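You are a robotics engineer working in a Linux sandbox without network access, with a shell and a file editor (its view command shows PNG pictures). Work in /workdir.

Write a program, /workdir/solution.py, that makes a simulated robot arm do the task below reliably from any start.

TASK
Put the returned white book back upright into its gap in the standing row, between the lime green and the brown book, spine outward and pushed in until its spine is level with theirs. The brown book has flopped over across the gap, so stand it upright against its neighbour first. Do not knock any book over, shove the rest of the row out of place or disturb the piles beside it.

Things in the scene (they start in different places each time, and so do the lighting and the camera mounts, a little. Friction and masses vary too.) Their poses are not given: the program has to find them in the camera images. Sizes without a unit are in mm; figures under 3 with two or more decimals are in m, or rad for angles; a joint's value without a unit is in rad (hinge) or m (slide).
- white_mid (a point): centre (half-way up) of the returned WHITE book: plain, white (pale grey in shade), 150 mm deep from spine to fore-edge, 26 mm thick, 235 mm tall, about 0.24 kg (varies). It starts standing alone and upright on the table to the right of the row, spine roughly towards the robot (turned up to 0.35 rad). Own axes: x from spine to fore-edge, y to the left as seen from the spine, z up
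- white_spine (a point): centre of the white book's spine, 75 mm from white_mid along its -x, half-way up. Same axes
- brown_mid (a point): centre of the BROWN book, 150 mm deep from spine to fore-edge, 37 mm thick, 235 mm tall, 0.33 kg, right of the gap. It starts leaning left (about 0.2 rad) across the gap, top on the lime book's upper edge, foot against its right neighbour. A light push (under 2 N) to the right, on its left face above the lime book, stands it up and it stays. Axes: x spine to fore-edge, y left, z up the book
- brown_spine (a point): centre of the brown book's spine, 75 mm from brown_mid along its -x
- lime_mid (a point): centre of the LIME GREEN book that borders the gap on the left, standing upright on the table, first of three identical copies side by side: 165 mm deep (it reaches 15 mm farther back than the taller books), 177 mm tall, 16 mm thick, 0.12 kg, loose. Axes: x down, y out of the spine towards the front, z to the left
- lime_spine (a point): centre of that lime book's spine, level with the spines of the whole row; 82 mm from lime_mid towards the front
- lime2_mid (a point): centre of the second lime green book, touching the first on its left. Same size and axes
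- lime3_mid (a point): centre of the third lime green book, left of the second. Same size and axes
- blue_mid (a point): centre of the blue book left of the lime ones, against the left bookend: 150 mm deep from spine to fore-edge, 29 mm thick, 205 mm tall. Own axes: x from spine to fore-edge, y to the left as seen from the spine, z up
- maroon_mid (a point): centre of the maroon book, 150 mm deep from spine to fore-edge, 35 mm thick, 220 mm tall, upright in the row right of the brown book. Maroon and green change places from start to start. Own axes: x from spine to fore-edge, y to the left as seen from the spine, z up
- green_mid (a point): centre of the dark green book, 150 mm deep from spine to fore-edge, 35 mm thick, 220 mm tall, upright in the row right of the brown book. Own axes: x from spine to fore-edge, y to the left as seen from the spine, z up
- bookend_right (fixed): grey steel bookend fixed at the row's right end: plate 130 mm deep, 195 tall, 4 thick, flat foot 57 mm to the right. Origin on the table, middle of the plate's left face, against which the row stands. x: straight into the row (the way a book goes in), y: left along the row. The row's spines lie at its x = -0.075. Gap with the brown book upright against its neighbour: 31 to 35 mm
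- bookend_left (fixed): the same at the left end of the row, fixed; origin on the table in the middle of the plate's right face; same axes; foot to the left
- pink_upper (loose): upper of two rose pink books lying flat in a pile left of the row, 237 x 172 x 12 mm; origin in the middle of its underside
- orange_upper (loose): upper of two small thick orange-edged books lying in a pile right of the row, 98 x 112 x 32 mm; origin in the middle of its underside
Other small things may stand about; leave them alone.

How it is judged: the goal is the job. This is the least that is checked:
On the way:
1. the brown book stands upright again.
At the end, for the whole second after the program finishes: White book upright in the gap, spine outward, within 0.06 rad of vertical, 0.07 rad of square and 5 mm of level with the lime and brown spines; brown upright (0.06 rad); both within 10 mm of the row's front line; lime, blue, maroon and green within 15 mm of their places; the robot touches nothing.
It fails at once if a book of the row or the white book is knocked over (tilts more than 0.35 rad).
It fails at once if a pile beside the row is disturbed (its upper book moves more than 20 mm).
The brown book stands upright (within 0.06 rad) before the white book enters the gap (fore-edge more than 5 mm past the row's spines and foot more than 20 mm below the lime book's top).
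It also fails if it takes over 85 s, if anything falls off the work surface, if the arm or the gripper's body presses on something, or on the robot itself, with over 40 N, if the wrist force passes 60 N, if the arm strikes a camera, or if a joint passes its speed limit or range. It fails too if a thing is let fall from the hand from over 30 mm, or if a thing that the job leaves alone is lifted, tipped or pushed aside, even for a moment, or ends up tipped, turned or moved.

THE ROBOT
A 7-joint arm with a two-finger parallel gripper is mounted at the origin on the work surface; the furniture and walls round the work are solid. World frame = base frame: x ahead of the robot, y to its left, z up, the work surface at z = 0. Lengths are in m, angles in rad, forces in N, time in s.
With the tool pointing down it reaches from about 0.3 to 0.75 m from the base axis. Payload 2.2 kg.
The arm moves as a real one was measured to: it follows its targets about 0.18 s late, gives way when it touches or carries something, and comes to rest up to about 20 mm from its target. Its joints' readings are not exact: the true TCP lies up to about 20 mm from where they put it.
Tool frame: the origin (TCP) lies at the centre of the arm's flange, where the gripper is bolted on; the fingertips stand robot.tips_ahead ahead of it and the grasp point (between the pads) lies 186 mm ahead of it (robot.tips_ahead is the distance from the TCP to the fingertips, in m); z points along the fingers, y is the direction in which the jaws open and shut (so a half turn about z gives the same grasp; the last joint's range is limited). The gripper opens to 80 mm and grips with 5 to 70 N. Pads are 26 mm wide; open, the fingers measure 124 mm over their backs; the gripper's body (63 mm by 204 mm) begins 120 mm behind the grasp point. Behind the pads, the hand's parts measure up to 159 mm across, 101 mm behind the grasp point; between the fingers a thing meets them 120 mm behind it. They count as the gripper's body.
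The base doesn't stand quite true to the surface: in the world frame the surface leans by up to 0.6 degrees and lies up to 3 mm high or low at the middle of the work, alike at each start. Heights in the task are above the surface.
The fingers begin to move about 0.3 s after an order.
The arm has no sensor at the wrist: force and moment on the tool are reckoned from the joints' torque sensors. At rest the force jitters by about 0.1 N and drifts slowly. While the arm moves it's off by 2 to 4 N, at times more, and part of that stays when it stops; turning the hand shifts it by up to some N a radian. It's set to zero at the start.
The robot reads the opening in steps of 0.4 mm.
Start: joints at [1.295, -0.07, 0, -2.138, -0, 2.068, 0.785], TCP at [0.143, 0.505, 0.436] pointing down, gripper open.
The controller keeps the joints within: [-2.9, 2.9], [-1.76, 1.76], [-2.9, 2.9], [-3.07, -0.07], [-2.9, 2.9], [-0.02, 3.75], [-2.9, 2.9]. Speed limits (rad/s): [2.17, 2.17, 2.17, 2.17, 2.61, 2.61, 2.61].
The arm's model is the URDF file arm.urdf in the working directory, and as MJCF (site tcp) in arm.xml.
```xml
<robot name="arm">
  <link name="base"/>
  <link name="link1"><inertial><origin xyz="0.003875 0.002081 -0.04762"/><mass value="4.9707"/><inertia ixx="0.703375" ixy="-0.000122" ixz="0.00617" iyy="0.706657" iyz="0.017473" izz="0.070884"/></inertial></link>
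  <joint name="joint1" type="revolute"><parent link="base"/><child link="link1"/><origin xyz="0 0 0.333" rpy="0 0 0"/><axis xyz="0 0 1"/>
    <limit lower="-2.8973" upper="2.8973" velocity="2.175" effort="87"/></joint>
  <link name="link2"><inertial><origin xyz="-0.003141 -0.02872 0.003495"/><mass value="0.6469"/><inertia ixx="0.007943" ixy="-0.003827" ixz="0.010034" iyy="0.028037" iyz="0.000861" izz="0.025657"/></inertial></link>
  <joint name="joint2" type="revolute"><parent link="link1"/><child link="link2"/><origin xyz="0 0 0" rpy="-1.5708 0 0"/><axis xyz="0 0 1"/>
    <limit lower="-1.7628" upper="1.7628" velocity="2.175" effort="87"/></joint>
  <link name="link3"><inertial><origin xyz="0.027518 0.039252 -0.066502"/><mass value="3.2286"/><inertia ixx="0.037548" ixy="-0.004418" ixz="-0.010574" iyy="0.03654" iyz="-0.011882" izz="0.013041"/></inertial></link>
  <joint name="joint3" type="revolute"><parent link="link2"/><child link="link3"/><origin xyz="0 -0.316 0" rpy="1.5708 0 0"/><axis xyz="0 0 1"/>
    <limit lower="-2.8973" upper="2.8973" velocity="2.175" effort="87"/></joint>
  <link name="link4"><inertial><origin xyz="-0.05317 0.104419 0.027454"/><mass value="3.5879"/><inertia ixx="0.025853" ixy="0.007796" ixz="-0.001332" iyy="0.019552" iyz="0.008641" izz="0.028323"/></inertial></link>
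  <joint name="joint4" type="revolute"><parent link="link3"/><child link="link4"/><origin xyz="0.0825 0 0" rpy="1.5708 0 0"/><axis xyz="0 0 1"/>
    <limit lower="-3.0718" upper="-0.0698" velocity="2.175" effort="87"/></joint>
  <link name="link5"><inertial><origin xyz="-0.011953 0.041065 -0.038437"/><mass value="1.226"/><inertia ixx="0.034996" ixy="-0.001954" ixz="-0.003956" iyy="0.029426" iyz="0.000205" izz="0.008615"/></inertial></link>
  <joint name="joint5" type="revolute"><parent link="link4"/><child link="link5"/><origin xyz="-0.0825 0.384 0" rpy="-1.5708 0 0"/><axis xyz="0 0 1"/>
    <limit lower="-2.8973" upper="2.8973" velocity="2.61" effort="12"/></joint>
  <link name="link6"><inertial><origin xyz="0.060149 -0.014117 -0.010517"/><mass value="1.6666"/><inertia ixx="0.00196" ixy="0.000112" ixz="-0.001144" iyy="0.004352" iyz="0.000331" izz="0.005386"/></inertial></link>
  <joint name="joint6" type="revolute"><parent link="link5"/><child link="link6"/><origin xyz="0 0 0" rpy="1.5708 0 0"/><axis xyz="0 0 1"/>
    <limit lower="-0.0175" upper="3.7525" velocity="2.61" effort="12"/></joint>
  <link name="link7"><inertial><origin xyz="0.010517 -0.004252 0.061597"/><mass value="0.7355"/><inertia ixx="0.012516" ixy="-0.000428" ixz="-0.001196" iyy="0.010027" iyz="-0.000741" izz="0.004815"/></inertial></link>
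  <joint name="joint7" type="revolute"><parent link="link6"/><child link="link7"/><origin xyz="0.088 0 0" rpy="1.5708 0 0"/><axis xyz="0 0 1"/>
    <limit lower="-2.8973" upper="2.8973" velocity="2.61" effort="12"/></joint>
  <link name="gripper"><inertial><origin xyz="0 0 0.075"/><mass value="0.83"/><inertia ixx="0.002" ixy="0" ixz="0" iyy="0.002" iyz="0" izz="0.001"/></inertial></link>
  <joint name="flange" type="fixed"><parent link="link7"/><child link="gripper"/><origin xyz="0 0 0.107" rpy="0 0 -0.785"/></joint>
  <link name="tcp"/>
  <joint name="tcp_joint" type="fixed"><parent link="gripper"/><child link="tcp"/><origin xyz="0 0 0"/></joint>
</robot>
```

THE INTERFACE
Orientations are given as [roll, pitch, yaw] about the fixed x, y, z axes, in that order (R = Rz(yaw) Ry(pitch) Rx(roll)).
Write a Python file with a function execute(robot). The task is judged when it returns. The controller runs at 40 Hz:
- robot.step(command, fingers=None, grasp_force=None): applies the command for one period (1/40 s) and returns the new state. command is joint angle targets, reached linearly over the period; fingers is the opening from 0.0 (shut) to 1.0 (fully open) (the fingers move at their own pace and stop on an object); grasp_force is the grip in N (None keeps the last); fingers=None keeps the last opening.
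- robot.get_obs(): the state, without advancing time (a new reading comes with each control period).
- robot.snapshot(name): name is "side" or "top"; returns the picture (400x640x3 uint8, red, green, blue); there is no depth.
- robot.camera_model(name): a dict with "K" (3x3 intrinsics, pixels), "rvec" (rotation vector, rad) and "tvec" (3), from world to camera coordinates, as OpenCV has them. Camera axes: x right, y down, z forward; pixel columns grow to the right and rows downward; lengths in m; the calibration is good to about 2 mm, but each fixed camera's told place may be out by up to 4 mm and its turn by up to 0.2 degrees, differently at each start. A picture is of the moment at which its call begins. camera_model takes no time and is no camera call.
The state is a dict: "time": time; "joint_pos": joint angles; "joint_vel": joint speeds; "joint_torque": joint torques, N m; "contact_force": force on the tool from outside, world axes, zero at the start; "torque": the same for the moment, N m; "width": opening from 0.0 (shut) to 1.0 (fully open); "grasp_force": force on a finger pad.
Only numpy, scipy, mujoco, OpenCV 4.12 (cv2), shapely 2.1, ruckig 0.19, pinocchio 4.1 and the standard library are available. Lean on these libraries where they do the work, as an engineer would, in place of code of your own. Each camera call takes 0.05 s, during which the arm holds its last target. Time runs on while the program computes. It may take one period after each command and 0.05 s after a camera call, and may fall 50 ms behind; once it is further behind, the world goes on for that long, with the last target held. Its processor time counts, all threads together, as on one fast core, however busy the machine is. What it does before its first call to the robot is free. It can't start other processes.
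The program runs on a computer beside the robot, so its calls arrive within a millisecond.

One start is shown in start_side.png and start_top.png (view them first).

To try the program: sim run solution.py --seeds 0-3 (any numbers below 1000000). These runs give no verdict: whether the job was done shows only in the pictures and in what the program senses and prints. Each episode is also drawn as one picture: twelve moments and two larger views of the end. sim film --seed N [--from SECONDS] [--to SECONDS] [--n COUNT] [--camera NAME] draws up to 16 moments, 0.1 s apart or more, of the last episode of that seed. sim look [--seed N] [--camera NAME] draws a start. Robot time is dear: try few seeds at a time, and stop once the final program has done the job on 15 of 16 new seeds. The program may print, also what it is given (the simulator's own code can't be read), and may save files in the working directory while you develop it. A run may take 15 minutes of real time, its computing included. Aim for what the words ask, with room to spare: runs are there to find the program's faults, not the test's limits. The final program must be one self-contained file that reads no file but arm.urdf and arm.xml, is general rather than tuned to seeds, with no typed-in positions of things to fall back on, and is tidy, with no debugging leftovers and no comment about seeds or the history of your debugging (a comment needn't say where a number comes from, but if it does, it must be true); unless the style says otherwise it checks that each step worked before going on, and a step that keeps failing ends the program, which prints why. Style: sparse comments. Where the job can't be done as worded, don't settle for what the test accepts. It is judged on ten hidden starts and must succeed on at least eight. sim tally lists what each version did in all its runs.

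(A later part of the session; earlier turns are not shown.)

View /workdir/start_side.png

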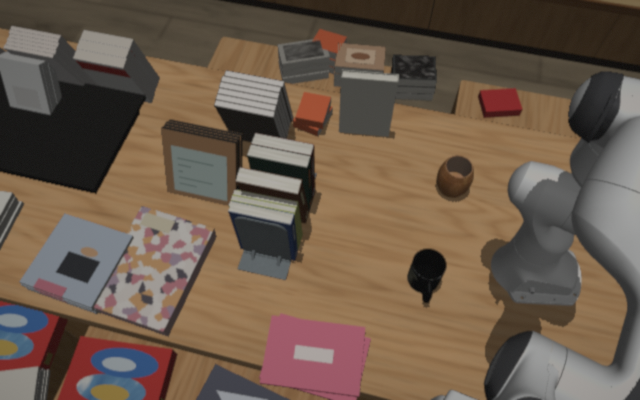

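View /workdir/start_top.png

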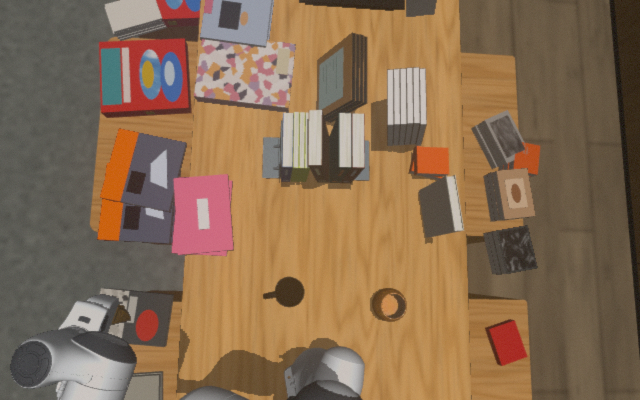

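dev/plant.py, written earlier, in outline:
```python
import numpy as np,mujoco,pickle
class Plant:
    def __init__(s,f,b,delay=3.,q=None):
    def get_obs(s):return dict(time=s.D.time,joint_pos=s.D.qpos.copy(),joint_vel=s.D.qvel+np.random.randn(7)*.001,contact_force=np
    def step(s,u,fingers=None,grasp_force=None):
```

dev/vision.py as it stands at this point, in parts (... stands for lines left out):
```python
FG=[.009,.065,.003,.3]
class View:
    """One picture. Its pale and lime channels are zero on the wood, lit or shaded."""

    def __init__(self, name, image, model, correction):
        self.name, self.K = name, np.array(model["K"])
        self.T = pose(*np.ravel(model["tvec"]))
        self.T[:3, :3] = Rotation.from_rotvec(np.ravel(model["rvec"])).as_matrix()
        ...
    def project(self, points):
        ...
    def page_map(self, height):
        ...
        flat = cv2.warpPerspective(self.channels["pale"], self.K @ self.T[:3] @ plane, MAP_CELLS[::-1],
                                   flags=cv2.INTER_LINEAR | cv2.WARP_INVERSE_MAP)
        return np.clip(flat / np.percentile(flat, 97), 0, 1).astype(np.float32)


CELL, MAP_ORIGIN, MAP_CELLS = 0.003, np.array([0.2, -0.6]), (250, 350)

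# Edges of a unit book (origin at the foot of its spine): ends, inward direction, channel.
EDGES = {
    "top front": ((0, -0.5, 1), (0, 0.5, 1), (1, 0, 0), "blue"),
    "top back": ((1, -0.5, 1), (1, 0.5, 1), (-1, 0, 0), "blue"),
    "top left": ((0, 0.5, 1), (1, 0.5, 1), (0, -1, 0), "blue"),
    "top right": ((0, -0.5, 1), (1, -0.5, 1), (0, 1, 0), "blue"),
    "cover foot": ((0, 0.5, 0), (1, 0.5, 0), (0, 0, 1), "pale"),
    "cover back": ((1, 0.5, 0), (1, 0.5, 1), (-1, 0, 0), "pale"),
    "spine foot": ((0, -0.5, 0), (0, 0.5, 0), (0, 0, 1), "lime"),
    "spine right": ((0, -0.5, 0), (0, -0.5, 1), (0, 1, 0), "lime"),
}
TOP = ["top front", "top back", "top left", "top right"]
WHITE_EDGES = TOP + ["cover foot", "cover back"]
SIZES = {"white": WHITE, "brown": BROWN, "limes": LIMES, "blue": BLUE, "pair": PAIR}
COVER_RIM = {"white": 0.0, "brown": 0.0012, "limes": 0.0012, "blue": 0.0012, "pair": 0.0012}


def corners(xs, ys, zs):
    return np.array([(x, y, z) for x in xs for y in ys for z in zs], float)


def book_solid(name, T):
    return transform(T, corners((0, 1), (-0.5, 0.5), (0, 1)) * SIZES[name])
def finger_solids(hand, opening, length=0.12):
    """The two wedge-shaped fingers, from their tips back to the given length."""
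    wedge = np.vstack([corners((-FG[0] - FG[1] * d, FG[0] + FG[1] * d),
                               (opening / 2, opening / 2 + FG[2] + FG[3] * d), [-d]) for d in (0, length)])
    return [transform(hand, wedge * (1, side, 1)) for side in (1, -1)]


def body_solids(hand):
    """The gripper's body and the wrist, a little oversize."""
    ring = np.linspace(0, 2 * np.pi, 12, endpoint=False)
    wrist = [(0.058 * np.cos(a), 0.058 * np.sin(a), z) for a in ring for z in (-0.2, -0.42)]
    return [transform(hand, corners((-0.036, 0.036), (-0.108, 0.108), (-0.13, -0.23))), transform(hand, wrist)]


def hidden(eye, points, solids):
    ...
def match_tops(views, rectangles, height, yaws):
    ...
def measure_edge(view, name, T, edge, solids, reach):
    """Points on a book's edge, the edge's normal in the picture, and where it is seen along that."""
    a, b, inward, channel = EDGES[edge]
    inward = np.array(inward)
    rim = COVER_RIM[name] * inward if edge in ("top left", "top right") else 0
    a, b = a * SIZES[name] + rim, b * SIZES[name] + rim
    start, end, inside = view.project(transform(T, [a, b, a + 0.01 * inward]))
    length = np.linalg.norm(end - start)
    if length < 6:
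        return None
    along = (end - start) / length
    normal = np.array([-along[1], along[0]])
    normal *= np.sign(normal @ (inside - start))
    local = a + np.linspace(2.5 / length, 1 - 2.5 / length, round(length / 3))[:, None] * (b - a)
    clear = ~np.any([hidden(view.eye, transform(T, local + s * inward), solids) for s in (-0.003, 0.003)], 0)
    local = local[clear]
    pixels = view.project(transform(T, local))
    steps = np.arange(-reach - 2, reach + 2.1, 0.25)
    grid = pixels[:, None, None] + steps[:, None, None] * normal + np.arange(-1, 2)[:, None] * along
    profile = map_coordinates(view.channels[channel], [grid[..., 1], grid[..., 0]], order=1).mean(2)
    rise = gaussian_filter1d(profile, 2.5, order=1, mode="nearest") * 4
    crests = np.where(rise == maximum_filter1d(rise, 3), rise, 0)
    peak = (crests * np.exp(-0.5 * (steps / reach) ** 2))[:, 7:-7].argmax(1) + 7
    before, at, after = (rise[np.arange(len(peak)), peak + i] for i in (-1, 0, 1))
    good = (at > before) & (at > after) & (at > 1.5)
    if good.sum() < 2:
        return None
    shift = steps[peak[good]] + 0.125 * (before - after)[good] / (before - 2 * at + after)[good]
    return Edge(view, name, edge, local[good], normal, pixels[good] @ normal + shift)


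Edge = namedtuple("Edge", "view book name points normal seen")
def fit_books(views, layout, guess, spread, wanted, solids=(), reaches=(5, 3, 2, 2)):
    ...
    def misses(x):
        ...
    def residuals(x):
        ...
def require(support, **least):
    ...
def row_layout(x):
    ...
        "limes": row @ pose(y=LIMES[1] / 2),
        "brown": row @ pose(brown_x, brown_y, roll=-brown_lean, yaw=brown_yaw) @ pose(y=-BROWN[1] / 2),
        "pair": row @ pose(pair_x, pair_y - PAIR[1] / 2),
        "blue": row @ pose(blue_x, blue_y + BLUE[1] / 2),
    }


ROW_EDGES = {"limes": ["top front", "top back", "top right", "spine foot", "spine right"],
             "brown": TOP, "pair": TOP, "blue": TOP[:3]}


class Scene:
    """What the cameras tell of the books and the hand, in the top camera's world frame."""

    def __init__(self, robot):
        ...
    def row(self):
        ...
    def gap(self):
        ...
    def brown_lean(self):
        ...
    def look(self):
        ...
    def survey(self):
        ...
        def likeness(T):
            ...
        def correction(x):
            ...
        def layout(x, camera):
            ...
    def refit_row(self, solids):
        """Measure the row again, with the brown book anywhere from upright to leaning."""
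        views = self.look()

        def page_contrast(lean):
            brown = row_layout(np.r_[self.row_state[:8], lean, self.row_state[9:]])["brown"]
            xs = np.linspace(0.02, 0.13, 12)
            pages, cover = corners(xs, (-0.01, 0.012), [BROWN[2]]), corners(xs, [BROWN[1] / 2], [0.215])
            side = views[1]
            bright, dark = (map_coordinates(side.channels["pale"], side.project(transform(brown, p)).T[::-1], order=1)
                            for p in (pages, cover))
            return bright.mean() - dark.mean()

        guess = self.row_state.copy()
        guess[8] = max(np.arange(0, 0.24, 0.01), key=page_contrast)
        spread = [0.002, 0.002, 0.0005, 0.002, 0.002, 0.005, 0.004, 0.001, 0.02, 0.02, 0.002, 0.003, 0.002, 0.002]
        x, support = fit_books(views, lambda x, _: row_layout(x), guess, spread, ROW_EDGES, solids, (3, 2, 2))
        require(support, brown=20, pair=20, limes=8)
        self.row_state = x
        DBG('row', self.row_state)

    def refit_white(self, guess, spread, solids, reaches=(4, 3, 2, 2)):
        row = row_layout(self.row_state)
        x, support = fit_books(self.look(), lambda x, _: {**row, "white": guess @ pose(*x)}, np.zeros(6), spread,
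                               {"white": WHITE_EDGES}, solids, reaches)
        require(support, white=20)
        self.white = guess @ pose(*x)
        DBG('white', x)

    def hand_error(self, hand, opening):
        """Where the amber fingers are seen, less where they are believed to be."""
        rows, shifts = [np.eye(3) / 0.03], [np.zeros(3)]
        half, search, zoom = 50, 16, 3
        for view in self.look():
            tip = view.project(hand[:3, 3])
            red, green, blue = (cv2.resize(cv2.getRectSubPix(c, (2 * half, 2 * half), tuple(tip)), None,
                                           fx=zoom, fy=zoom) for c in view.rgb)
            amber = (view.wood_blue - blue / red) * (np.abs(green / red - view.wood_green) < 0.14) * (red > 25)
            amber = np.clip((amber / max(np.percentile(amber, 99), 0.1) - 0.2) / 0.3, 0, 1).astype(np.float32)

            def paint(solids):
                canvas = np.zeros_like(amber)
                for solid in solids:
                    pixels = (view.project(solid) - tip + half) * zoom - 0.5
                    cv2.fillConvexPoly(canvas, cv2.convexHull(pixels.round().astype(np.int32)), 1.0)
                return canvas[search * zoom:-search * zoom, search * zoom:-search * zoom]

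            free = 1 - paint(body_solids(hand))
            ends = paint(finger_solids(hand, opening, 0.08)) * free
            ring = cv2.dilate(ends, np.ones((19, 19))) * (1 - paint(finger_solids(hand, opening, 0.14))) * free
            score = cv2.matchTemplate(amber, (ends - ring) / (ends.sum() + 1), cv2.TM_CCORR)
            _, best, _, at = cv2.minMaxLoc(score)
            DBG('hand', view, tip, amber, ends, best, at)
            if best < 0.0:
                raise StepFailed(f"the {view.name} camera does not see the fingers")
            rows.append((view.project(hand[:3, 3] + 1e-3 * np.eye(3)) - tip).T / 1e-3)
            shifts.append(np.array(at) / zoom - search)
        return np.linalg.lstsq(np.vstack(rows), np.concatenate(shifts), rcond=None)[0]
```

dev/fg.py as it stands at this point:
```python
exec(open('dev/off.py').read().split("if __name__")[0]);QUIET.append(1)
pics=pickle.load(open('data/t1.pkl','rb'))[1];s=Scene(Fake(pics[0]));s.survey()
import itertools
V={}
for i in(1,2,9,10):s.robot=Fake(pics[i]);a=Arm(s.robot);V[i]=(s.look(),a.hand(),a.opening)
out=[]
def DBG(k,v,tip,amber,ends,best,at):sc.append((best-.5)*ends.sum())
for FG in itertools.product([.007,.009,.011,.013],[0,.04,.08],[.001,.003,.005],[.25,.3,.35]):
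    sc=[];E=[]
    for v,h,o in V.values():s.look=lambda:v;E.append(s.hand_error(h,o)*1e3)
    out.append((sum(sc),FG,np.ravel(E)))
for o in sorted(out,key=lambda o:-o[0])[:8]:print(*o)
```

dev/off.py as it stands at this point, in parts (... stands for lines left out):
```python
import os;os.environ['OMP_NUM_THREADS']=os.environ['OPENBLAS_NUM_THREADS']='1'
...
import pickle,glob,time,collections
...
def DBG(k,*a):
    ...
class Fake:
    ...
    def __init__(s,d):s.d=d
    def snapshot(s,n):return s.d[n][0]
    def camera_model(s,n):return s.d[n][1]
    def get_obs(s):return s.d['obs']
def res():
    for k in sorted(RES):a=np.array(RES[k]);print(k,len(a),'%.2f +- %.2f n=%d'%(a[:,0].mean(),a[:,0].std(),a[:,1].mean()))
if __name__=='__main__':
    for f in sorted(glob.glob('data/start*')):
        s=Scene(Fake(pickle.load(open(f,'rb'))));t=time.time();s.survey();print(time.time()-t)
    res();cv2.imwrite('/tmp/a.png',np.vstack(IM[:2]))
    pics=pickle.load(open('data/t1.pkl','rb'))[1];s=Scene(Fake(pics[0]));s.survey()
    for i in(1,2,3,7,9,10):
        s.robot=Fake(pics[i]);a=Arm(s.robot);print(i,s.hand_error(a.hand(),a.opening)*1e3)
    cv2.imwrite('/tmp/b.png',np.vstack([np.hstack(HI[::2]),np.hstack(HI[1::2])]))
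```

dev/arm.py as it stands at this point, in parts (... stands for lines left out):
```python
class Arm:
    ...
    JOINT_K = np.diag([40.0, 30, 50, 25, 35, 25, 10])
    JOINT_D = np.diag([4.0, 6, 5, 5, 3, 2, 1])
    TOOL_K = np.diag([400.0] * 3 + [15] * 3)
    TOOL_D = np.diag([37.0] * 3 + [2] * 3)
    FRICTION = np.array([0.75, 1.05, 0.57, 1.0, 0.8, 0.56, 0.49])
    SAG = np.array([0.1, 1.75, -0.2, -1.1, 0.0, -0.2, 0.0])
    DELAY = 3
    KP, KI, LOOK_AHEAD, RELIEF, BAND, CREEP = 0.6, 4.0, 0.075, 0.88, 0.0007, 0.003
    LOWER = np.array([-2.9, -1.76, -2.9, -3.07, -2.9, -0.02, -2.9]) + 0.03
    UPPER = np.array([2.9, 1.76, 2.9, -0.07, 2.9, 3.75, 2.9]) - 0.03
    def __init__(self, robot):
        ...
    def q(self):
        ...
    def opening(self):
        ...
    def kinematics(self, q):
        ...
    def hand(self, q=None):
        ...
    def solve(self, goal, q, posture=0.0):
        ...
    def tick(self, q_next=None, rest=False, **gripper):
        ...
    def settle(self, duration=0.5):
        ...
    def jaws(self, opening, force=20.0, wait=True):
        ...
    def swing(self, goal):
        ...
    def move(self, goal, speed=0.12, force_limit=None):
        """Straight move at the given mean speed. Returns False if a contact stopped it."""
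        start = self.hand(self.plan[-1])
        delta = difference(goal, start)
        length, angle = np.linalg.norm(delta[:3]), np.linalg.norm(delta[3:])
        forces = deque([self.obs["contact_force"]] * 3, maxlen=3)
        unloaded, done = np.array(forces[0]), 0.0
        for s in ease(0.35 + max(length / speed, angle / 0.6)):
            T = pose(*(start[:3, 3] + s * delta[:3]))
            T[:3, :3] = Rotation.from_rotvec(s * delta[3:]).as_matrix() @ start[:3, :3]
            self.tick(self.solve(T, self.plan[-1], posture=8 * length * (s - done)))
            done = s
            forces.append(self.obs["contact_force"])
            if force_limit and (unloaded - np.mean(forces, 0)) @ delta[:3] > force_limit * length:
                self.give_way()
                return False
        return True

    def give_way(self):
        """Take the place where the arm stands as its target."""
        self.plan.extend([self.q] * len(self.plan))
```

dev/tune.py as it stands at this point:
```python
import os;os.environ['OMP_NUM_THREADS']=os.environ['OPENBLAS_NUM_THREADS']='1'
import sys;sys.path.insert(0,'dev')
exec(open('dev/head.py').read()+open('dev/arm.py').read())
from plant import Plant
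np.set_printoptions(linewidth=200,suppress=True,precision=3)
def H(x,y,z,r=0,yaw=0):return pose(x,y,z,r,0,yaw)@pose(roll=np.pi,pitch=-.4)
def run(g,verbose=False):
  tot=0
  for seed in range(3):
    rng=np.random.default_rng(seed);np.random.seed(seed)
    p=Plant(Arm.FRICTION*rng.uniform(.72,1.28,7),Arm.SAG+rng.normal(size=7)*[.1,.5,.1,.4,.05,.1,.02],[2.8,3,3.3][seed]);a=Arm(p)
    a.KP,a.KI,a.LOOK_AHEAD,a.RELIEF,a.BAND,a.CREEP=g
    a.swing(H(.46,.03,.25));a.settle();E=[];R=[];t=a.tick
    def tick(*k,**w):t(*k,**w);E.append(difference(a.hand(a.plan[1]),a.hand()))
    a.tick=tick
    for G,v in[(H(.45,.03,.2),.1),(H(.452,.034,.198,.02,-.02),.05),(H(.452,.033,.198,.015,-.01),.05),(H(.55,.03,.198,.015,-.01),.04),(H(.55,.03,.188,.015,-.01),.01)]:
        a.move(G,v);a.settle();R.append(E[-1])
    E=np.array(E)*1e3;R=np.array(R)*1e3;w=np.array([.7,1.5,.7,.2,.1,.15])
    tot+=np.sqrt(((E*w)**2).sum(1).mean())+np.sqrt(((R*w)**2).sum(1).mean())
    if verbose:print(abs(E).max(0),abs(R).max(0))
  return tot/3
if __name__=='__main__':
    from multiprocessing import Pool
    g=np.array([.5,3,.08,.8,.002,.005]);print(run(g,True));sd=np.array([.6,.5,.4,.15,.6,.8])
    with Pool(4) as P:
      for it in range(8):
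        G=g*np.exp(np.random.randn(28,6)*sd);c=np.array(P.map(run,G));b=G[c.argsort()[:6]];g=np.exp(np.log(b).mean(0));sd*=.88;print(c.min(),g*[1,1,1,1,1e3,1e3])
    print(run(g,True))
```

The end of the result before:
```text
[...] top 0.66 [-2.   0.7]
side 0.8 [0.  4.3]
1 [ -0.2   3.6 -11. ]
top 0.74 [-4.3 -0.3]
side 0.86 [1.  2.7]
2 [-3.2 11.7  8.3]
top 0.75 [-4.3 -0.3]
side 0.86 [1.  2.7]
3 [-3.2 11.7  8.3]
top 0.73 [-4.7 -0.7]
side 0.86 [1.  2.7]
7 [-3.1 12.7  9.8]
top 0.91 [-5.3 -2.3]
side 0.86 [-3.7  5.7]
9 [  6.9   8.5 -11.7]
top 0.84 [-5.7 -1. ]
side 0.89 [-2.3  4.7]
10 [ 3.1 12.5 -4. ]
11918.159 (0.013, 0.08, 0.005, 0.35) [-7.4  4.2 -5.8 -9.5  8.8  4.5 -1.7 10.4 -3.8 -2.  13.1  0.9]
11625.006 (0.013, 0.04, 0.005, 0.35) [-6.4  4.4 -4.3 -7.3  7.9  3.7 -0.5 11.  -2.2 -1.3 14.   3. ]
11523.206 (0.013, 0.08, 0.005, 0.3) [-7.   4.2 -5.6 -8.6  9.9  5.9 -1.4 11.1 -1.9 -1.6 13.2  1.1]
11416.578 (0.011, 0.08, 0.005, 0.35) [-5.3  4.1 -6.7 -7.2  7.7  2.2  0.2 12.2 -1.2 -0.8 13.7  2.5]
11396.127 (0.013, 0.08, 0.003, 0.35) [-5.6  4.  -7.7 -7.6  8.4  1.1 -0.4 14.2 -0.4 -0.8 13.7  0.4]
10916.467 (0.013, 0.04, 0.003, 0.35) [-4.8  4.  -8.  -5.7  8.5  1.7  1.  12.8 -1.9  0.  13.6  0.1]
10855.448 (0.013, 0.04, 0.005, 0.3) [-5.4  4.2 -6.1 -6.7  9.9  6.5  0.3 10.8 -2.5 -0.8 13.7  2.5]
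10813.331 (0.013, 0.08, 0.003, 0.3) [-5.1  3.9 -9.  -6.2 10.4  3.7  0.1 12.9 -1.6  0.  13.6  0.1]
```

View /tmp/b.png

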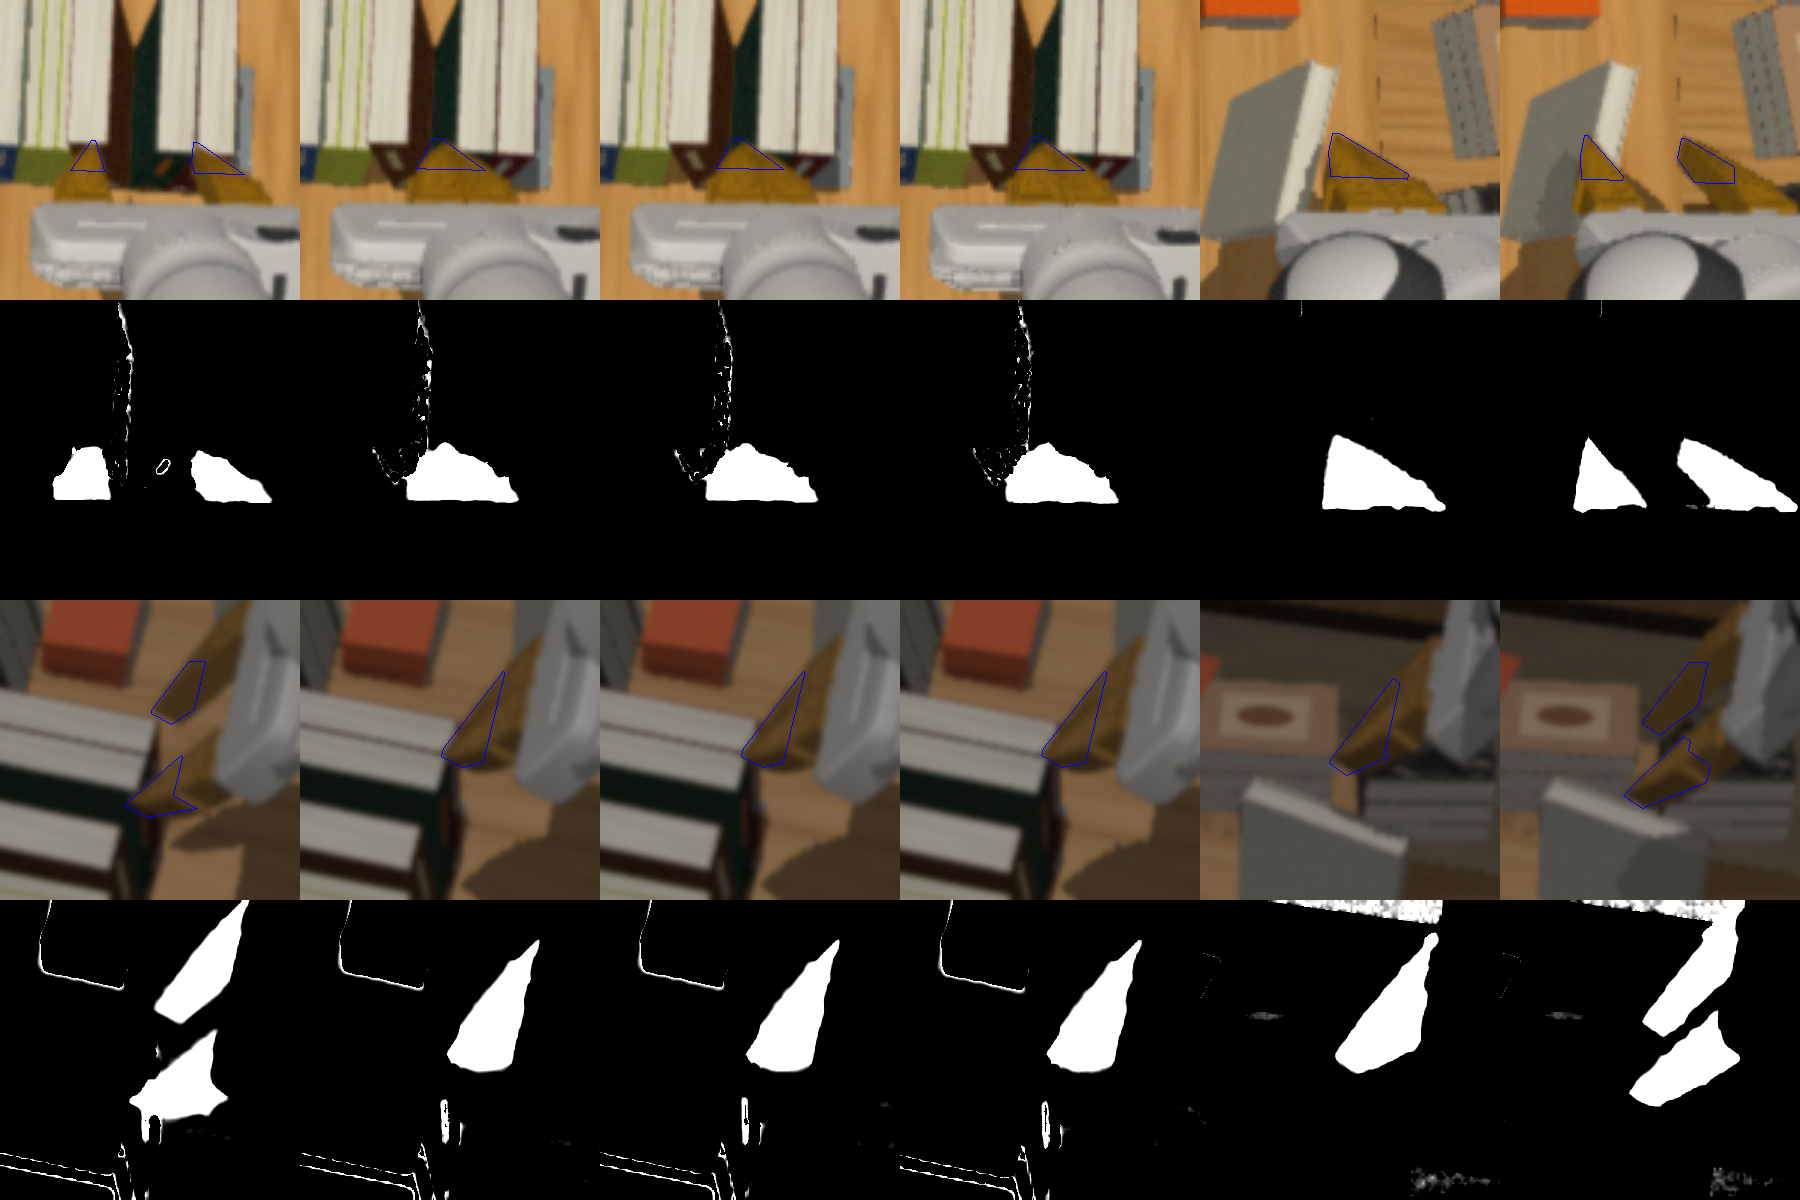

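```bash
cd /workdir; python - <<'E'
s=open('dev/vision.py').read()
a=s.index("# Edges of a unit");b=s.index("def corners")
s=s[:a]+'''# Edges of a unit book (origin at the foot of its spine): two ends and the inward direction.
EDGES = {
    "top front": ((0, -0.5, 1), (0, 0.5, 1), (1, 0, 0)),
    "top back": ((1, -0.5, 1), (1, 0.5, 1), (-1, 0, 0)),
    "top left": ((0, 0.5, 1), (1, 0.5, 1), (0, -1, 0)),
    "top right": ((0, -0.5, 1), (1, -0.5, 1), (0, 1, 0)),
    "cover foot": ((0, 0.5, 0), (1, 0.5, 0), (0, 0, 1)),
    "cover back": ((1, 0.5, 0), (1, 0.5, 1), (-1, 0, 0)),
    "spine foot": ((0, -0.5, 0), (0, 0.5, 0), (0, 0, 1)),
    "spine right": ((0, -0.5, 0), (0, -0.5, 1), (0, 1, 0)),
}
TOP = ["top front", "top back", "top left", "top right"]
SPINE = ["spine foot", "spine right"]
WHITE_EDGES = TOP + ["cover foot", "cover back"]
SIZES = {"white": WHITE, "brown": BROWN, "limes": LIMES, "blue": BLUE, "pair": PAIR}
# How far inside each of the TOP edges the bright pages begin.
PLAIN_RIMS = (0.0, 0.0, 0.0012, 0.0012)
RIMS = {"white": (0.0007, 0.0023, 0.0, 0.0), "limes": (0.0048, 0.0015, 0.0012, 0.0012)}


'''+s[b:]
s=s.replace('''    a, b, inward, channel = EDGES[edge]
    inward = np.array(inward)
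    rim = COVER_RIM[name] * inward if edge in ("top left", "top right") else 0
''','''    if (view.name, name, edge) == ("side", "white", "top right"):
        return None  # the shaded inside of the far cover blurs this edge
    a, b, inward = np.array(EDGES[edge])
    channel = "blue" if edge in TOP else "lime" if name == "limes" else "pale"
    rim = RIMS.get(name, PLAIN_RIMS)[TOP.index(edge)] * inward if edge in TOP else 0
''')
s=s.replace('''ROW_EDGES = {"limes": ["top front", "top back", "top right", "spine foot", "spine right"],
             "brown": TOP,''','''ROW_EDGES = {"limes": TOP[:2] + SPINE, "brown": TOP,''')
s=s.replace('''        x, support = fit_books(views, lambda x, _: row_layout(x), guess, spread, ROW_EDGES,''','''        wanted = {**ROW_EDGES, "limes": ROW_EDGES["limes"] + ["top right"]} if guess[8] < 0.1 else ROW_EDGES
        x, support = fit_books(views, lambda x, _: row_layout(x), guess, spread, wanted,''')
open('dev/vision.py','w').write(s)
E
cat dev/head.py dev/arm.py > dev/t3.py; cat >> dev/t3.py <<'E'
def execute(robot):
    import pickle
    np.set_printoptions(linewidth=200,suppress=True,precision=1)
    a=Arm(robot);pics=[];E=[];t=a.tick
    def tick(*k,**w):t(*k,**w);E.append(difference(a.hand(a.plan[1]),a.hand())*1e3)
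    a.tick=tick
    def snap():
        pics.append(dict(obs=a.obs,**{n:(robot.snapshot(n),robot.camera_model(n)) for n in('top','side')}))
        if E:print(round(a.obs['time'],1),np.abs(E).max(0),E[-1],a.obs['contact_force'],a.integral);E.clear()
    def H(x,y,z,r=0,yaw=0,p=.45):return pose(x,y,z,r,0,yaw)@pose(roll=np.pi,pitch=-p)
    snap();a.swing(H(.47,.05,.19));a.settle();snap();a.jaws(.04);snap();a.jaws(0);snap()
    a.move(H(.47,.05,.19,-.3,0));a.settle();snap();a.jaws(.08);snap()
    a.move(H(.47,.05,.19,.4,0,.3));a.settle();snap()
    a.move(H(.47,.05,.19,.4,.7,.3));a.settle();snap()
    pickle.dump(pics,open('data/t3.pkl','wb'))
E
sim run dev/t3.py --seeds 4
cat > dev/fg.py <<'E'
exec(open('dev/off.py').read().split("if __name__")[0])
pics=pickle.load(open('data/t3.pkl','rb'));s=Scene(Fake(pics[0]));s.survey()
FG=[.011,.065,.003,.35]
for d in pics[1:]:s.robot=Fake(d);a=Arm(s.robot);print(s.hand_error(a.hand(),a.opening)*1e3)
cv2.imwrite('/tmp/b.png',np.vstack([np.hstack(HI[::2]),np.hstack(HI[1::2])]))
E
python dev/fg.py
```

View /tmp/b.png

```text
seed 4: ran (14.07 s)
  peaks (forces smoothed over 0.04 s; joint_speed as a share of its limit): {'wrist_N': 1.28, 'joint_speed': 0.55}
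  printed:
    3.0 [2.5 2.4 1.  1.1 1.2 5. ] [ 0.4 -0.6 -0.1  0.4  0.1 -1.4] [ 0.5  7.6 -0.8] [-0.3  0.1 -0.2 -0.2 -0.   0.1  0.1]
    4.0 [0.4 0.6 0.1 0.4 0.1 1.4] [ 0.4 -0.6 -0.1  0.4  0.1 -1.4] [ 0.9  7.3 -0.6] [-0.3  0.1 -0.2 -0.2 -0.   0.1  0.1]
    5.0 [0.4 0.6 0.1 0.4 0.1 1.4] [ 0.4 -0.6 -0.1  0.4  0.1 -1.4] [ 1.   7.2 -0.5] [-0.3  0.1 -0.2 -0.2 -0.   0.1  0.1]
    6.7 [0.4 0.7 1.6 2.8 3.7 2.4] [ 0.1 -0.2  0.2  0.8  0.  -0.6] [ 1.4  3.6 -1.5] [-0.2  0.7  0.1 -0.1 -0.1 -0.1  0. ]
    8.2 [0.1 0.2 0.2 0.8 0.  0.6] [ 0.1 -0.2  0.2  0.8  0.  -0.6] [ 2.3  4.  -1.8] [-0.2  0.7  0.1 -0.1 -0.1 -0.1  0. ]
    10.4 [0.9 0.7 2.  3.6 2.7 4.8] [ 0.1  0.2  0.6 -0.7 -1.   0.4] [ 0.2  4.4 -0.5] [-0.   0.3 -0.2  0.1  0.2 -0.2 -0. ]
    12.7 [0.4 0.5 1.1 1.5 1.6 3.7] [-0.  -0.  -0.  -0.   0.1  0.6] [ 1.   3.6 -0.5] [-0.   0.5 -0.3 -0.   0.1 -0.3 -0. ]
seed 4 drawn, picture: /workdir/pics/film_9_4.png
1 run
match [562.2 356.6 332.1]
match [610.1 583.1 567.8 461.9 448.1 390.6 347.2 240.6 237.6 212.7 211.4 207.8 201.7 201.7]
cand 81 cand 66 cand 43 {'limes': 45, 'brown': 97, 'pair': 109, 'blue': 55, 'white': 125}
survey [ 583.4   41.2   -3.6  -12.7   -4.7 -101.2    0.1  -36.9  195.2   -0.5   -0.1  -73.8    0.1   47.4 -154.9 -382.4  232.4    5.2   -1.4   -0.6   -1.5   -0.9    2.5] [ 390.6 -323.6    0.5  -13.4   -1.6  131.1]
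top 0.8 [-0.7  4.7]
side 0.84 [5.7 3.3]
[-13.2   1.9  -5.7]
top 0.84 [-0.7  5. ]
side 0.88 [5.7 3.3]
[-13.6   1.8  -5.9]
top 0.89 [-1.   4.7]
side 0.85 [5.7 3.7]
[-13.3   2.8  -5.7]
top 0.88 [1.3 4.3]
side 0.84 [4.  3.7]
[ -9.2  -4.3 -20.2]
top 0.81 [1.  4.3]
side 0.75 [4.7 2.7]
[-10.5  -3.  -12.5]
top 0.0 [-16. -16.]
side 0.83 [4.7 4.7]
[ 2.9 47.4 73.3]
top 0.71 [-3.   4.7]
side 0.85 [4.  6.7]
[-11.4   7.5 -13.1]
```

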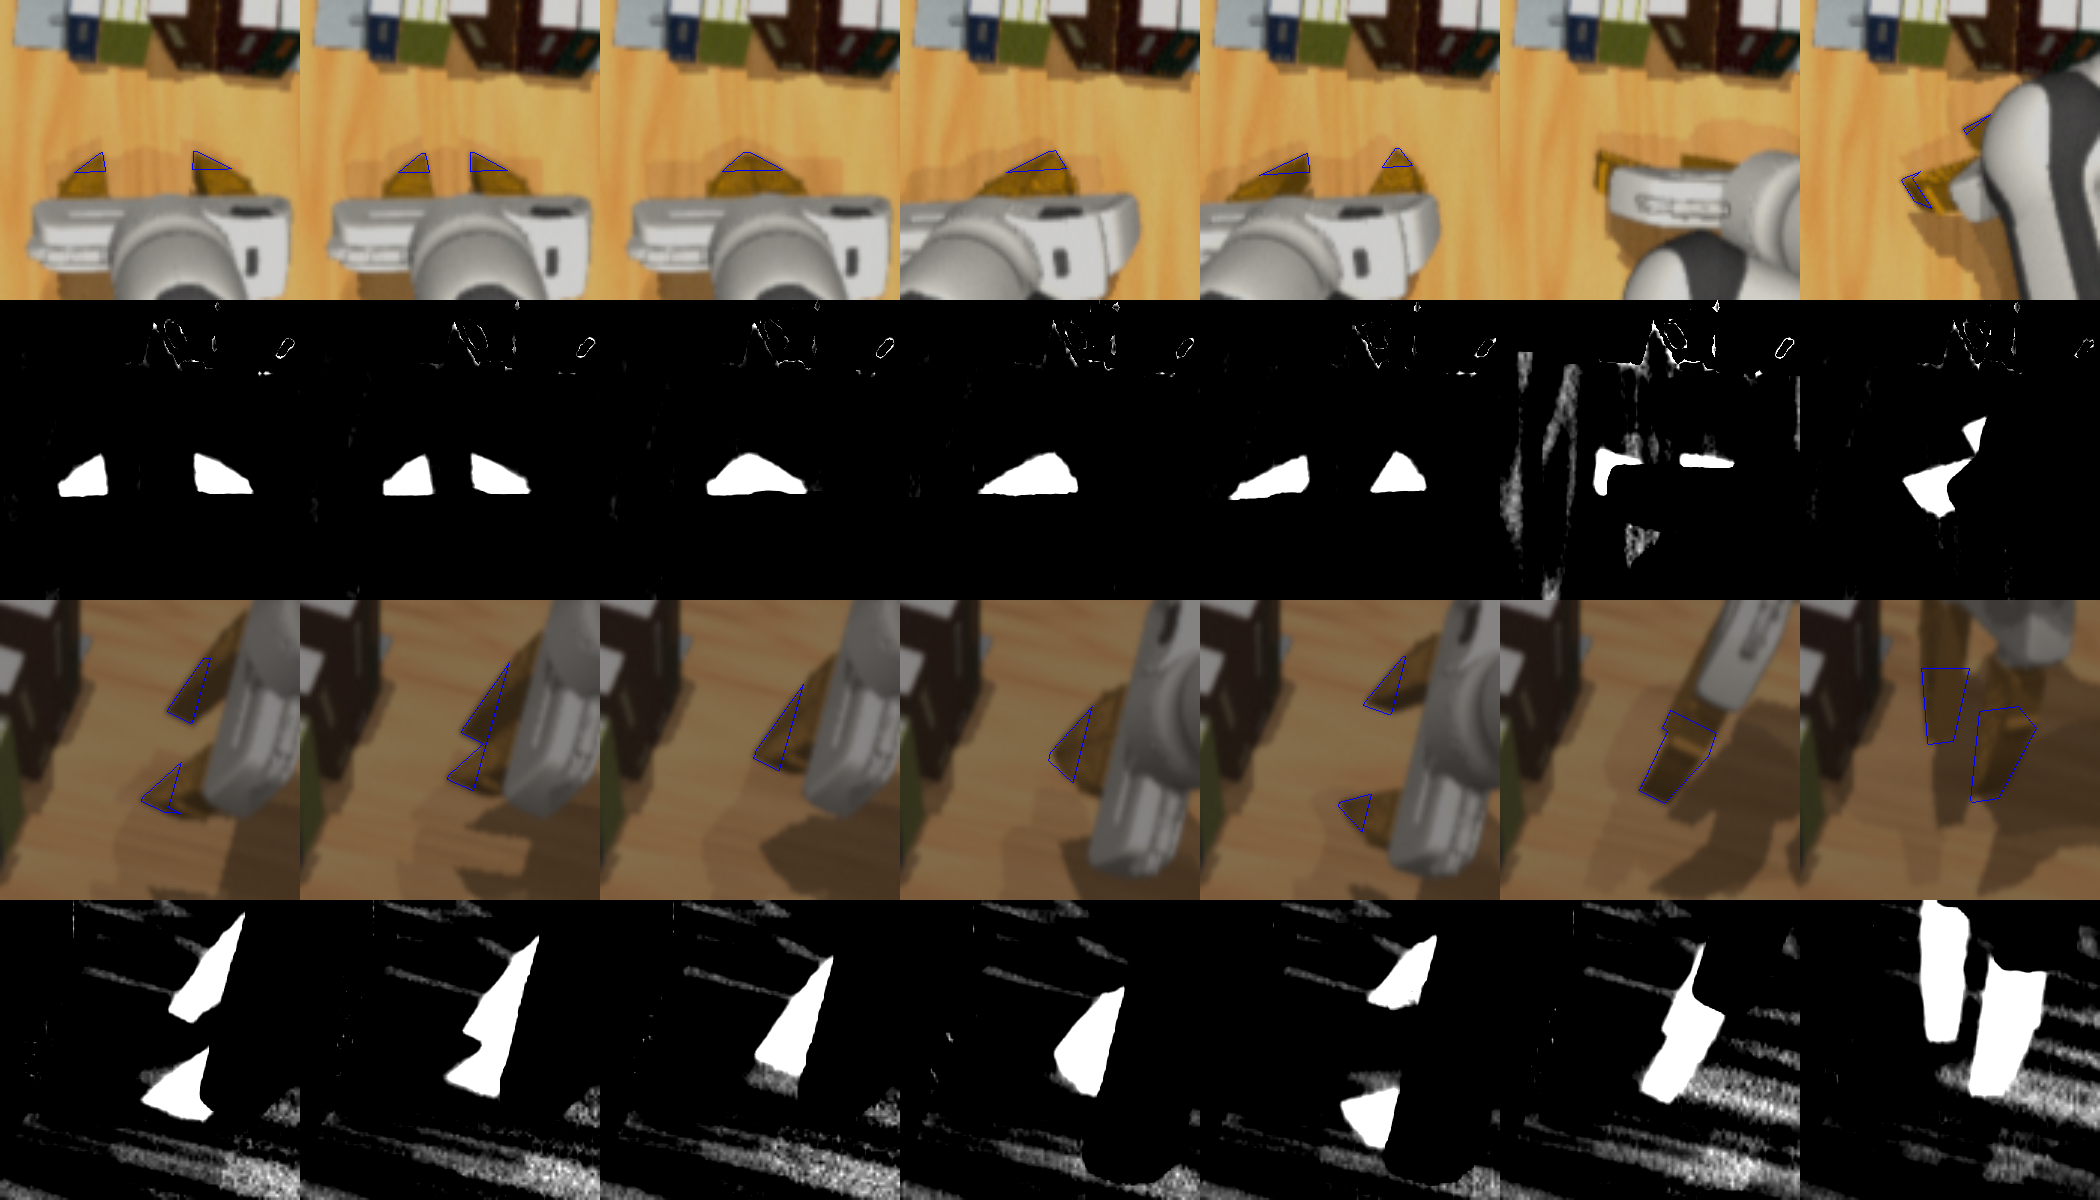

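```bash
cd /workdir; python - <<'E'
s=open('dev/vision.py').read()
s=s.replace("FG=[.009,.065,.003,.3]\n","").replace("FG[0]","0.011").replace("FG[1]","0.065").replace("FG[2]","TIP_THICKNESS").replace("FG[3]","0.35").replace("(-0.011 - 0.065 * d, 0.011 +","(-TIP_HALF_WIDTH - 0.065 * d, TIP_HALF_WIDTH +")
s=s.replace(", [-d]) for d in (0, length)])",", [-d])\n                       for d in (0, length)])")
s=s.replace("corners((-0.036, 0.036), (-0.108, 0.108), (-0.13, -0.23))","corners((-0.031, 0.031), (-0.105, 0.105), (-0.135, -0.205))").replace("0.058","0.05").replace("and the wrist, a little oversize.","and the wrist.")
s=s.replace("max(np.percentile(amber, 99), 0.1) - 0.2) / 0.3","max(np.percentile(amber, 99), 0.1) - 0.25) / 0.3")
a=s.index("    def refit_white");b=s.index("    def hand_error")
s=s[:a]+'''    def refit_white(self, guess, spread, solids):
        """Measure the white book near a guessed pose. Returns its coordinates in the row's frame."""
        row = row_layout(self.row_state)
        x, support = fit_books(self.look(), lambda x, _: {**row, "white": guess @ pose(*x)}, np.zeros(6), spread,
                               {"white": WHITE_EDGES}, solids, (7, 5, 3, 2, 2) if spread[1] > 0.005 else (4, 3, 2))
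        require(support, white=25)
        self.white = guess @ pose(*x)
        DBG('white', x, coords(relative(self.row, self.white)))
        return coords(relative(self.row, self.white))

    def neighbours_in_place(self):
        """Whether pages, rather than a spine pushed back, show at the front of the gap's two neighbours."""
        top = self.look()[0]
        spots = [(0.0095, 0.008, LIMES[2]), (self.row_state[6] + 0.005, -self.gap - BROWN[1] / 2, BROWN[2])]
        rgb = np.array([map_coordinates(c, top.project(transform(self.row, spots)).T[::-1], order=1)
                        for c in top.rgb])
        DBG('neigh', rgb.min(0) / rgb.max(0))
        return np.all(rgb.min(0) > 0.5 * rgb.max(0))

'''+s[b:]
open('dev/vision.py','w').write(s)
s=open('dev/arm.py').read()
s=s.replace("unloaded, done = np.array(forces[0]), 0.0","unloaded, integral, done = np.array(forces[0]), self.integral, 0.0")
s=s.replace("                self.give_way()\n","                self.plan.extend([self.q] * len(self.plan))\n                self.integral = integral\n")
s=s[:s.index("    def give_way")]+"\n"
open('dev/arm.py','w').write(s)
E
cat > dev/task.py <<'E'
def tool(x, y, z, pitch, roll=0.0):
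    """Fingertip pose, pointing down and pitched forward, with the jaws opening sideways."""
    return pose(x, y, z, roll) @ pose(roll=np.pi, pitch=-pitch)


SHOW_PITCH = 0.55  # both cameras see the fingers
GRIP = tool(0.035, 0, WHITE[2] - 0.052, 0.22)
CARRY_HEIGHT = 0.13
HOVER = 0.007
STAND_OFF = 0.016
PROUD = 0.064  # the spine's lead over the row on release, so that the fingers clear the neighbours
HELD_ROUGHLY = [0.008, 0.008, 0.008, 0.03, 0.03, 0.03]
HELD = [0.003, 0.003, 0.003, 0.01, 0.01, 0.01]
STANDING = [0.006, 0.003, 0.0005, 0.01, 0.002, 0.03]


class Job:
    def __init__(self, robot):
        self.arm = Arm(robot)
        self.scene = Scene(robot)
        self.grip = GRIP  # the hand in the held book's frame

    def hand_solids(self):
        hand = self.arm.hand()
        return finger_solids(hand, self.arm.opening) + body_solids(hand @ pose(x=0.004))

    def observe(self, measure, *args):
        """Make a measurement at rest, with fresh pictures if it fails."""
        for tries_left in (2, 1, 0):
            self.arm.settle(0.4)
            try:
                return measure(*args)
            except StepFailed:
                if not tries_left:
                    raise

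    def locate_hand(self):
        error = self.observe(lambda: self.scene.hand_error(self.arm.hand(), self.arm.opening))
        DBG('handerr', error, self.arm.offset + error)
        if np.linalg.norm(self.arm.offset + error) > 0.045:
            raise StepFailed("the fingers are seen too far from where the joints put them")
        self.arm.offset += error

    def measure_row(self):
        self.observe(lambda: self.scene.refit_row(self.hand_solids()))

    def measure_held(self, spread):
        """Measure the book in the hand; the jaws are centred on it, which also places the hand."""
        arm, scene = self.arm, self.scene
        seen = self.observe(
            lambda: scene.refit_white(arm.hand() @ np.linalg.inv(self.grip), spread, self.hand_solids()))
        arm.offset -= scene.white[:3, 1] * relative(scene.white, arm.hand())[1, 3]
        self.grip = relative(scene.white, arm.hand())
        return seen

    def measure_standing(self, x):
        scene = self.scene
        _, y, _, _, _, yaw = coords(relative(scene.row, scene.white))
        return self.observe(lambda: scene.refit_white(scene.row @ pose(x, y, yaw=yaw), STANDING, self.hand_solids()))

    def carry(self, x, y, z, speed, force_limit=None):
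        """Take the held book, square and upright, to a place in the row's frame."""
        return self.arm.move(self.scene.row @ pose(x, y, z) @ self.grip, speed, force_limit)

    def stand_brown_up(self):
        arm, scene = self.arm, self.scene
        depth, beside, low, high = 0.055, 0.028, 0.207, 0.275

        def at(x, y, z):
            return scene.row @ tool(x, y, z, SHOW_PITCH, roll=-0.15)

        arm.swing(at(-0.09, beside, high))
        self.locate_hand()
        arm.jaws(0, wait=False)
        for short in (0.012, 0.007, 0.002):
            arm.move(at(depth, beside, high))
            if arm.move(at(depth, beside, low), 0.05, force_limit=10):
                arm.move(at(depth, short - scene.gap, low), 0.022, force_limit=8)
            arm.move(arm.hand() @ pose(y=-0.008, z=low - high - 0.015), 0.1)
            arm.move(at(-0.09, beside, high), 0.15)
            self.measure_row()
            if abs(scene.brown_lean) < 0.02:
                return
        raise StepFailed(f"the brown book still leans by {scene.brown_lean:.2f} rad")

    def pick_white(self):
        arm, scene = self.arm, self.scene
        arm.jaws(JAW_SPAN, wait=False)
        arm.move(scene.white @ tool(-0.03, 0, 0.31, SHOW_PITCH), 0.2)
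        for _ in range(2):
            arm.move(scene.white @ tool(-0.045, 0, 0.21, SHOW_PITCH))
            self.locate_hand()
            if arm.move(scene.white @ GRIP, 0.07, force_limit=10):
                arm.settle(0.3)
                arm.jaws(WHITE[1] + 0.012)
                arm.jaws(0, force=50)
                DBG('width', arm.opening, arm.obs["grasp_force"] / 1e3)
                if abs(arm.opening - WHITE[1]) < 0.005:
                    arm.move(scene.white @ pose(z=CARRY_HEIGHT) @ GRIP, 0.09)
                    return
                arm.jaws(JAW_SPAN)
        raise StepFailed("the jaws do not close on the white book")

    def line_up(self, spread):
        """Bring the held book square in front of the gap, by sight."""
        x, y = -WHITE[0] - STAND_OFF, -self.scene.gap / 2
        self.measure_held(spread)
        for _ in range(4):
            self.carry(x, y, HOVER, 0.04)
            _, seen_y, seen_z, roll, _, yaw = self.measure_held(HELD)
            across = seen_y - y + corners((0, WHITE[0]), [0], (0, WHITE[2])) @ (yaw, 0, -roll)
            if np.abs(across).max() < 0.0012 and abs(seen_z - HOVER) < 0.003:
                return
        raise StepFailed("the white book does not line up with the gap")

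    def insert_white(self):
        arm, scene = self.arm, self.scene
        clear, middle = -WHITE[0] - 0.035, -scene.gap / 2
        self.carry(clear, relative(scene.row, scene.white)[1, 3] + 0.05, CARRY_HEIGHT, 0.12)
        self.carry(clear, middle, CARRY_HEIGHT, 0.16)
        self.carry(clear + 0.01, middle, 0.025, 0.1)
        for spread in (HELD_ROUGHLY, HELD):
            self.line_up(spread)
            if self.carry(0.009 - WHITE[0], middle, HOVER, 0.025, force_limit=8):
                if not self.observe(scene.neighbours_in_place):
                    self.carry(-WHITE[0] - STAND_OFF, middle, HOVER, 0.04)
                    raise StepFailed("the white book caught a neighbour on its way in")
                self.measure_held(HELD)
                if self.carry(-PROUD, middle, HOVER, 0.035, force_limit=10):
                    return
            self.carry(-WHITE[0] - STAND_OFF, middle, HOVER, 0.04)
        raise StepFailed("the white book jams in the gap")

    def set_white_down(self):
        for _ in range(3):
            self.arm.settle(0.2)
            self.carry(-PROUD, -self.scene.gap / 2, -0.004, 0.008, force_limit=6)
            if self.measure_held(HELD)[2] < 0.0035:
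                self.arm.jaws(WHITE[1] + 0.024)
                return
        raise StepFailed("the white book does not come down onto the table")

    def push_white_home(self):
        """Push low on the spine with both fingertips, so that the book neither tips nor turns."""
        arm, scene = self.arm, self.scene
        level = scene.row_state[6] / 2
        spine, y = relative(scene.row, scene.white)[:2, 3]

        def at(spine_x, z=0.1):
            return scene.row @ tool(spine_x - TIP_HALF_WIDTH, y, z, 0.28)

        arm.move(at(spine - 0.02, GRIP[2, 3]), 0.08)
        arm.jaws(0.009, wait=False)
        arm.move(at(spine - 0.02), 0.09)
        spine = self.measure_standing(spine)[0]
        aim = level - 0.011
        arm.move(at(aim), 0.03, force_limit=15)
        spine = self.measure_standing(aim)[0]
        for _ in range(5):
            if level - spine < 0.001:
                break
            advance = min(level - spine, max(0.004, 0.7 * (level - spine)))
            aim += advance
            if not arm.move(at(aim), 0.015, force_limit=15):
                break
            spine = self.measure_standing(spine + advance)[0]
        arm.move(at(aim - 0.03, 0.11), 0.06)
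        arm.move(at(-0.11, 0.24), 0.15)

        self.observe(lambda: scene.refit_row([*self.hand_solids(), book_solid("white", scene.white)]))
        spine, _, _, roll, _, yaw = self.measure_standing(spine)
        uneven = max(abs(spine), abs(spine - scene.row_state[6]))
        if uneven > 0.004 or max(abs(roll), abs(yaw), abs(scene.brown_lean)) > 0.055:
            raise StepFailed(f"the white book ended {uneven * 1e3:.0f} mm from level, tilted {roll:.2f} rad and "
                             f"turned {yaw:.2f} rad, with the brown book leaning {scene.brown_lean:.2f} rad")

    def run(self):
        self.observe(self.scene.survey)
        self.stand_brown_up()
        if self.scene.gap < WHITE[1] + 0.002:
            raise StepFailed(f"the gap is only {self.scene.gap * 1e3:.0f} mm wide")
        self.pick_white()
        self.insert_white()
        self.set_white_down()
        self.push_white_home()


def execute(robot):
    try:
        Job(robot).run()
        print("The white book is back in the row.")
    except StepFailed as why:
        print(f"Stopped: {why}.")
E
cat > dev/dbg.py <<'E'

import pickle
np.set_printoptions(linewidth=220,suppress=True,precision=1)
JOB=None;LOOKS=[];LOG=[];FITS=[]
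def DBG(k,*a):
    if k=='fit':
        if len(a[4])!=4:
            print('   sup',{k:int(v) for k,v in a[5].items()},end='')
            FITS.append((len(LOOKS)-1,[(e.view.name,e.book,e.name,e.view.project(transform(a[3](a[4],e.view.name)[e.book],e.points)),m) for e,m in zip(a[1],a[2])]))
    elif k=='hand':print('  ',a[0].name,round(a[4],2),end='');LOOKS[-1].setdefault('hand',[]).append((a[0].name,a[1],(a[2]*255).astype(np.uint8),a[3].astype(np.uint8),a[5]))
    else:print(' %.1f'%JOB.arm.obs['time'],k,*[np.round(np.array(x)*1e3,1) for x in a])
_init,_look,_tick,_move,_exec=Job.__init__,Scene.look,Arm.tick,Arm.move,execute
def init(s,r):
    global JOB;JOB=s;_init(s,r)
def look(s):
    d={n:(s.robot.snapshot(n),s.robot.camera_model(n)) for n in s.corrections};v=[View(n,*d[n],c) for n,c in s.corrections.items()]
    d.update(obs=JOB.arm.obs,offset=JOB.arm.offset.copy(),row=s.row_state,white=s.white,grip=JOB.grip,corr=dict(s.corrections));LOOKS.append(d);return v
def tick(s,*a,**k):_tick(s,*a,**k);LOG.append((s.plan[1],s.obs))
def move(s,g,speed=.12,force_limit=None):
    n=len(LOG);f=s.obs['contact_force'];r=_move(s,g,speed,force_limit)
    if force_limit:
        F=np.array([o['contact_force']-f for q,o in LOG[n:]]);print('   move',r,'dF',F.min(0),F.max(0))
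    return r
Job.__init__,Scene.look,Arm.tick,Arm.move=init,look,tick,move
def execute(robot):
    LOOKS.clear();LOG.clear();FITS.clear()
    try:_exec(robot)
    finally:
        n='data/run_%d.pkl'%(abs(LOOKS[0]['top'][1]['tvec'][1])*1e6%1e4);print(n);pickle.dump((LOOKS,LOG,FITS),open(n,'wb'))
E
cat > dev/build.sh <<'E'
cd /workdir; cat dev/{head,arm,vision,task,dbg}.py > dev/full.py; cat dev/{head,arm,vision,task}.py | grep -v 'DBG(' > solution.py
E
bash dev/build.sh
cat > dev/dry.py <<'E'
import os;os.environ['OMP_NUM_THREADS']=os.environ['OPENBLAS_NUM_THREADS']='1'
import sys,itertools;sys.path[:0]=['.','dev']
from solution import *
from plant import Plant
np.set_printoptions(linewidth=220,suppress=True,precision=2)
for rx,ry,ryaw,wx,wy,wyaw in[(.51,0,.12,.35,-.27,-.35),(.51,.06,-.12,.42,-.35,.35),(.6,0,.12,.35,-.27,.35),(.6,.06,-.12,.42,-.35,-.35),(.55,.06,-.12,.38,-.3,0),(.49,.03,0,.33,-.25,-.35)]:
    p=Plant(Arm.FRICTION,Arm.SAG);j=Job(p);s=j.scene;s.row_state=np.r_[rx,ry,0,-.01,0,ryaw,0,-.033,np.zeros(6)];s.white=pose(wx,wy,yaw=wyaw)
    s.survey=lambda:0;s.refit_row=lambda x:0;s.hand_error=lambda *a:np.zeros(3);s.neighbours_in_place=lambda:True;Arm.opening=.026
    def rw(g,*a):s.white=g;return coords(relative(s.row,g))
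    s.refit_white=rw;a=j.arm;t=a.tick;E=[]
    def tick(*k,**w):t(*k,**w);E.append(difference(a.hand(a.plan[1]),a.hand())*1e3)
    a.tick=tick
    try:j.run()
    except StepFailed as e:print(e)
    Q=np.array(p.log);print(round(p.D.time,1),Q.min(0),Q.max(0),abs(np.diff(Q,axis=0)).max(0)*40,np.abs(E).max(0))
E
python dev/dry.py
```

```text
Traceback (most recent call last):
  File "/workdir/dev/dry.py", line 13, in <module>
    try:j.run()
        ~~~~~^^
  File "/workdir/solution.py", line 678, in run
    self.stand_brown_up()
    ~~~~~~~~~~~~~~~~~~~^^
  File "/workdir/solution.py", line 581, in stand_brown_up
    self.measure_row()
    ~~~~~~~~~~~~~~~~^^
  File "/workdir/solution.py", line 545, in measure_row
    self.observe(lambda: self.scene.refit_row(self.hand_solids()))
    ~~~~~~~~~~~~^^^^^^^^^^^^^^^^^^^^^^^^^^^^^^^^^^^^^^^^^^^^^^^^^^
  File "/workdir/solution.py", line 533, in observe
    return measure(*args)
  File "/workdir/solution.py", line 545, in <lambda>
    self.observe(lambda: self.scene.refit_row(self.hand_solids()))
                                              ~~~~~~~~~~~~~~~~^^
  File "/workdir/solution.py", line 526, in hand_solids
    return finger_solids(hand, self.arm.opening) + body_solids(hand @ pose(x=0.004))
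           ~~~~~~~~~~~~~^^^^^^^^^^^^^^^^^^^^^^^^
  File "/workdir/solution.py", line 242, in finger_solids
    wedge = np.vstack([corners((-TIP_HALF_WIDTH - 0.065 * d, TIP_HALF_WIDTH + 0.065 * d),
                                 ^^^^^^^^^^^^^^
NameError: name 'TIP_HALF_WIDTH' is not defined
```

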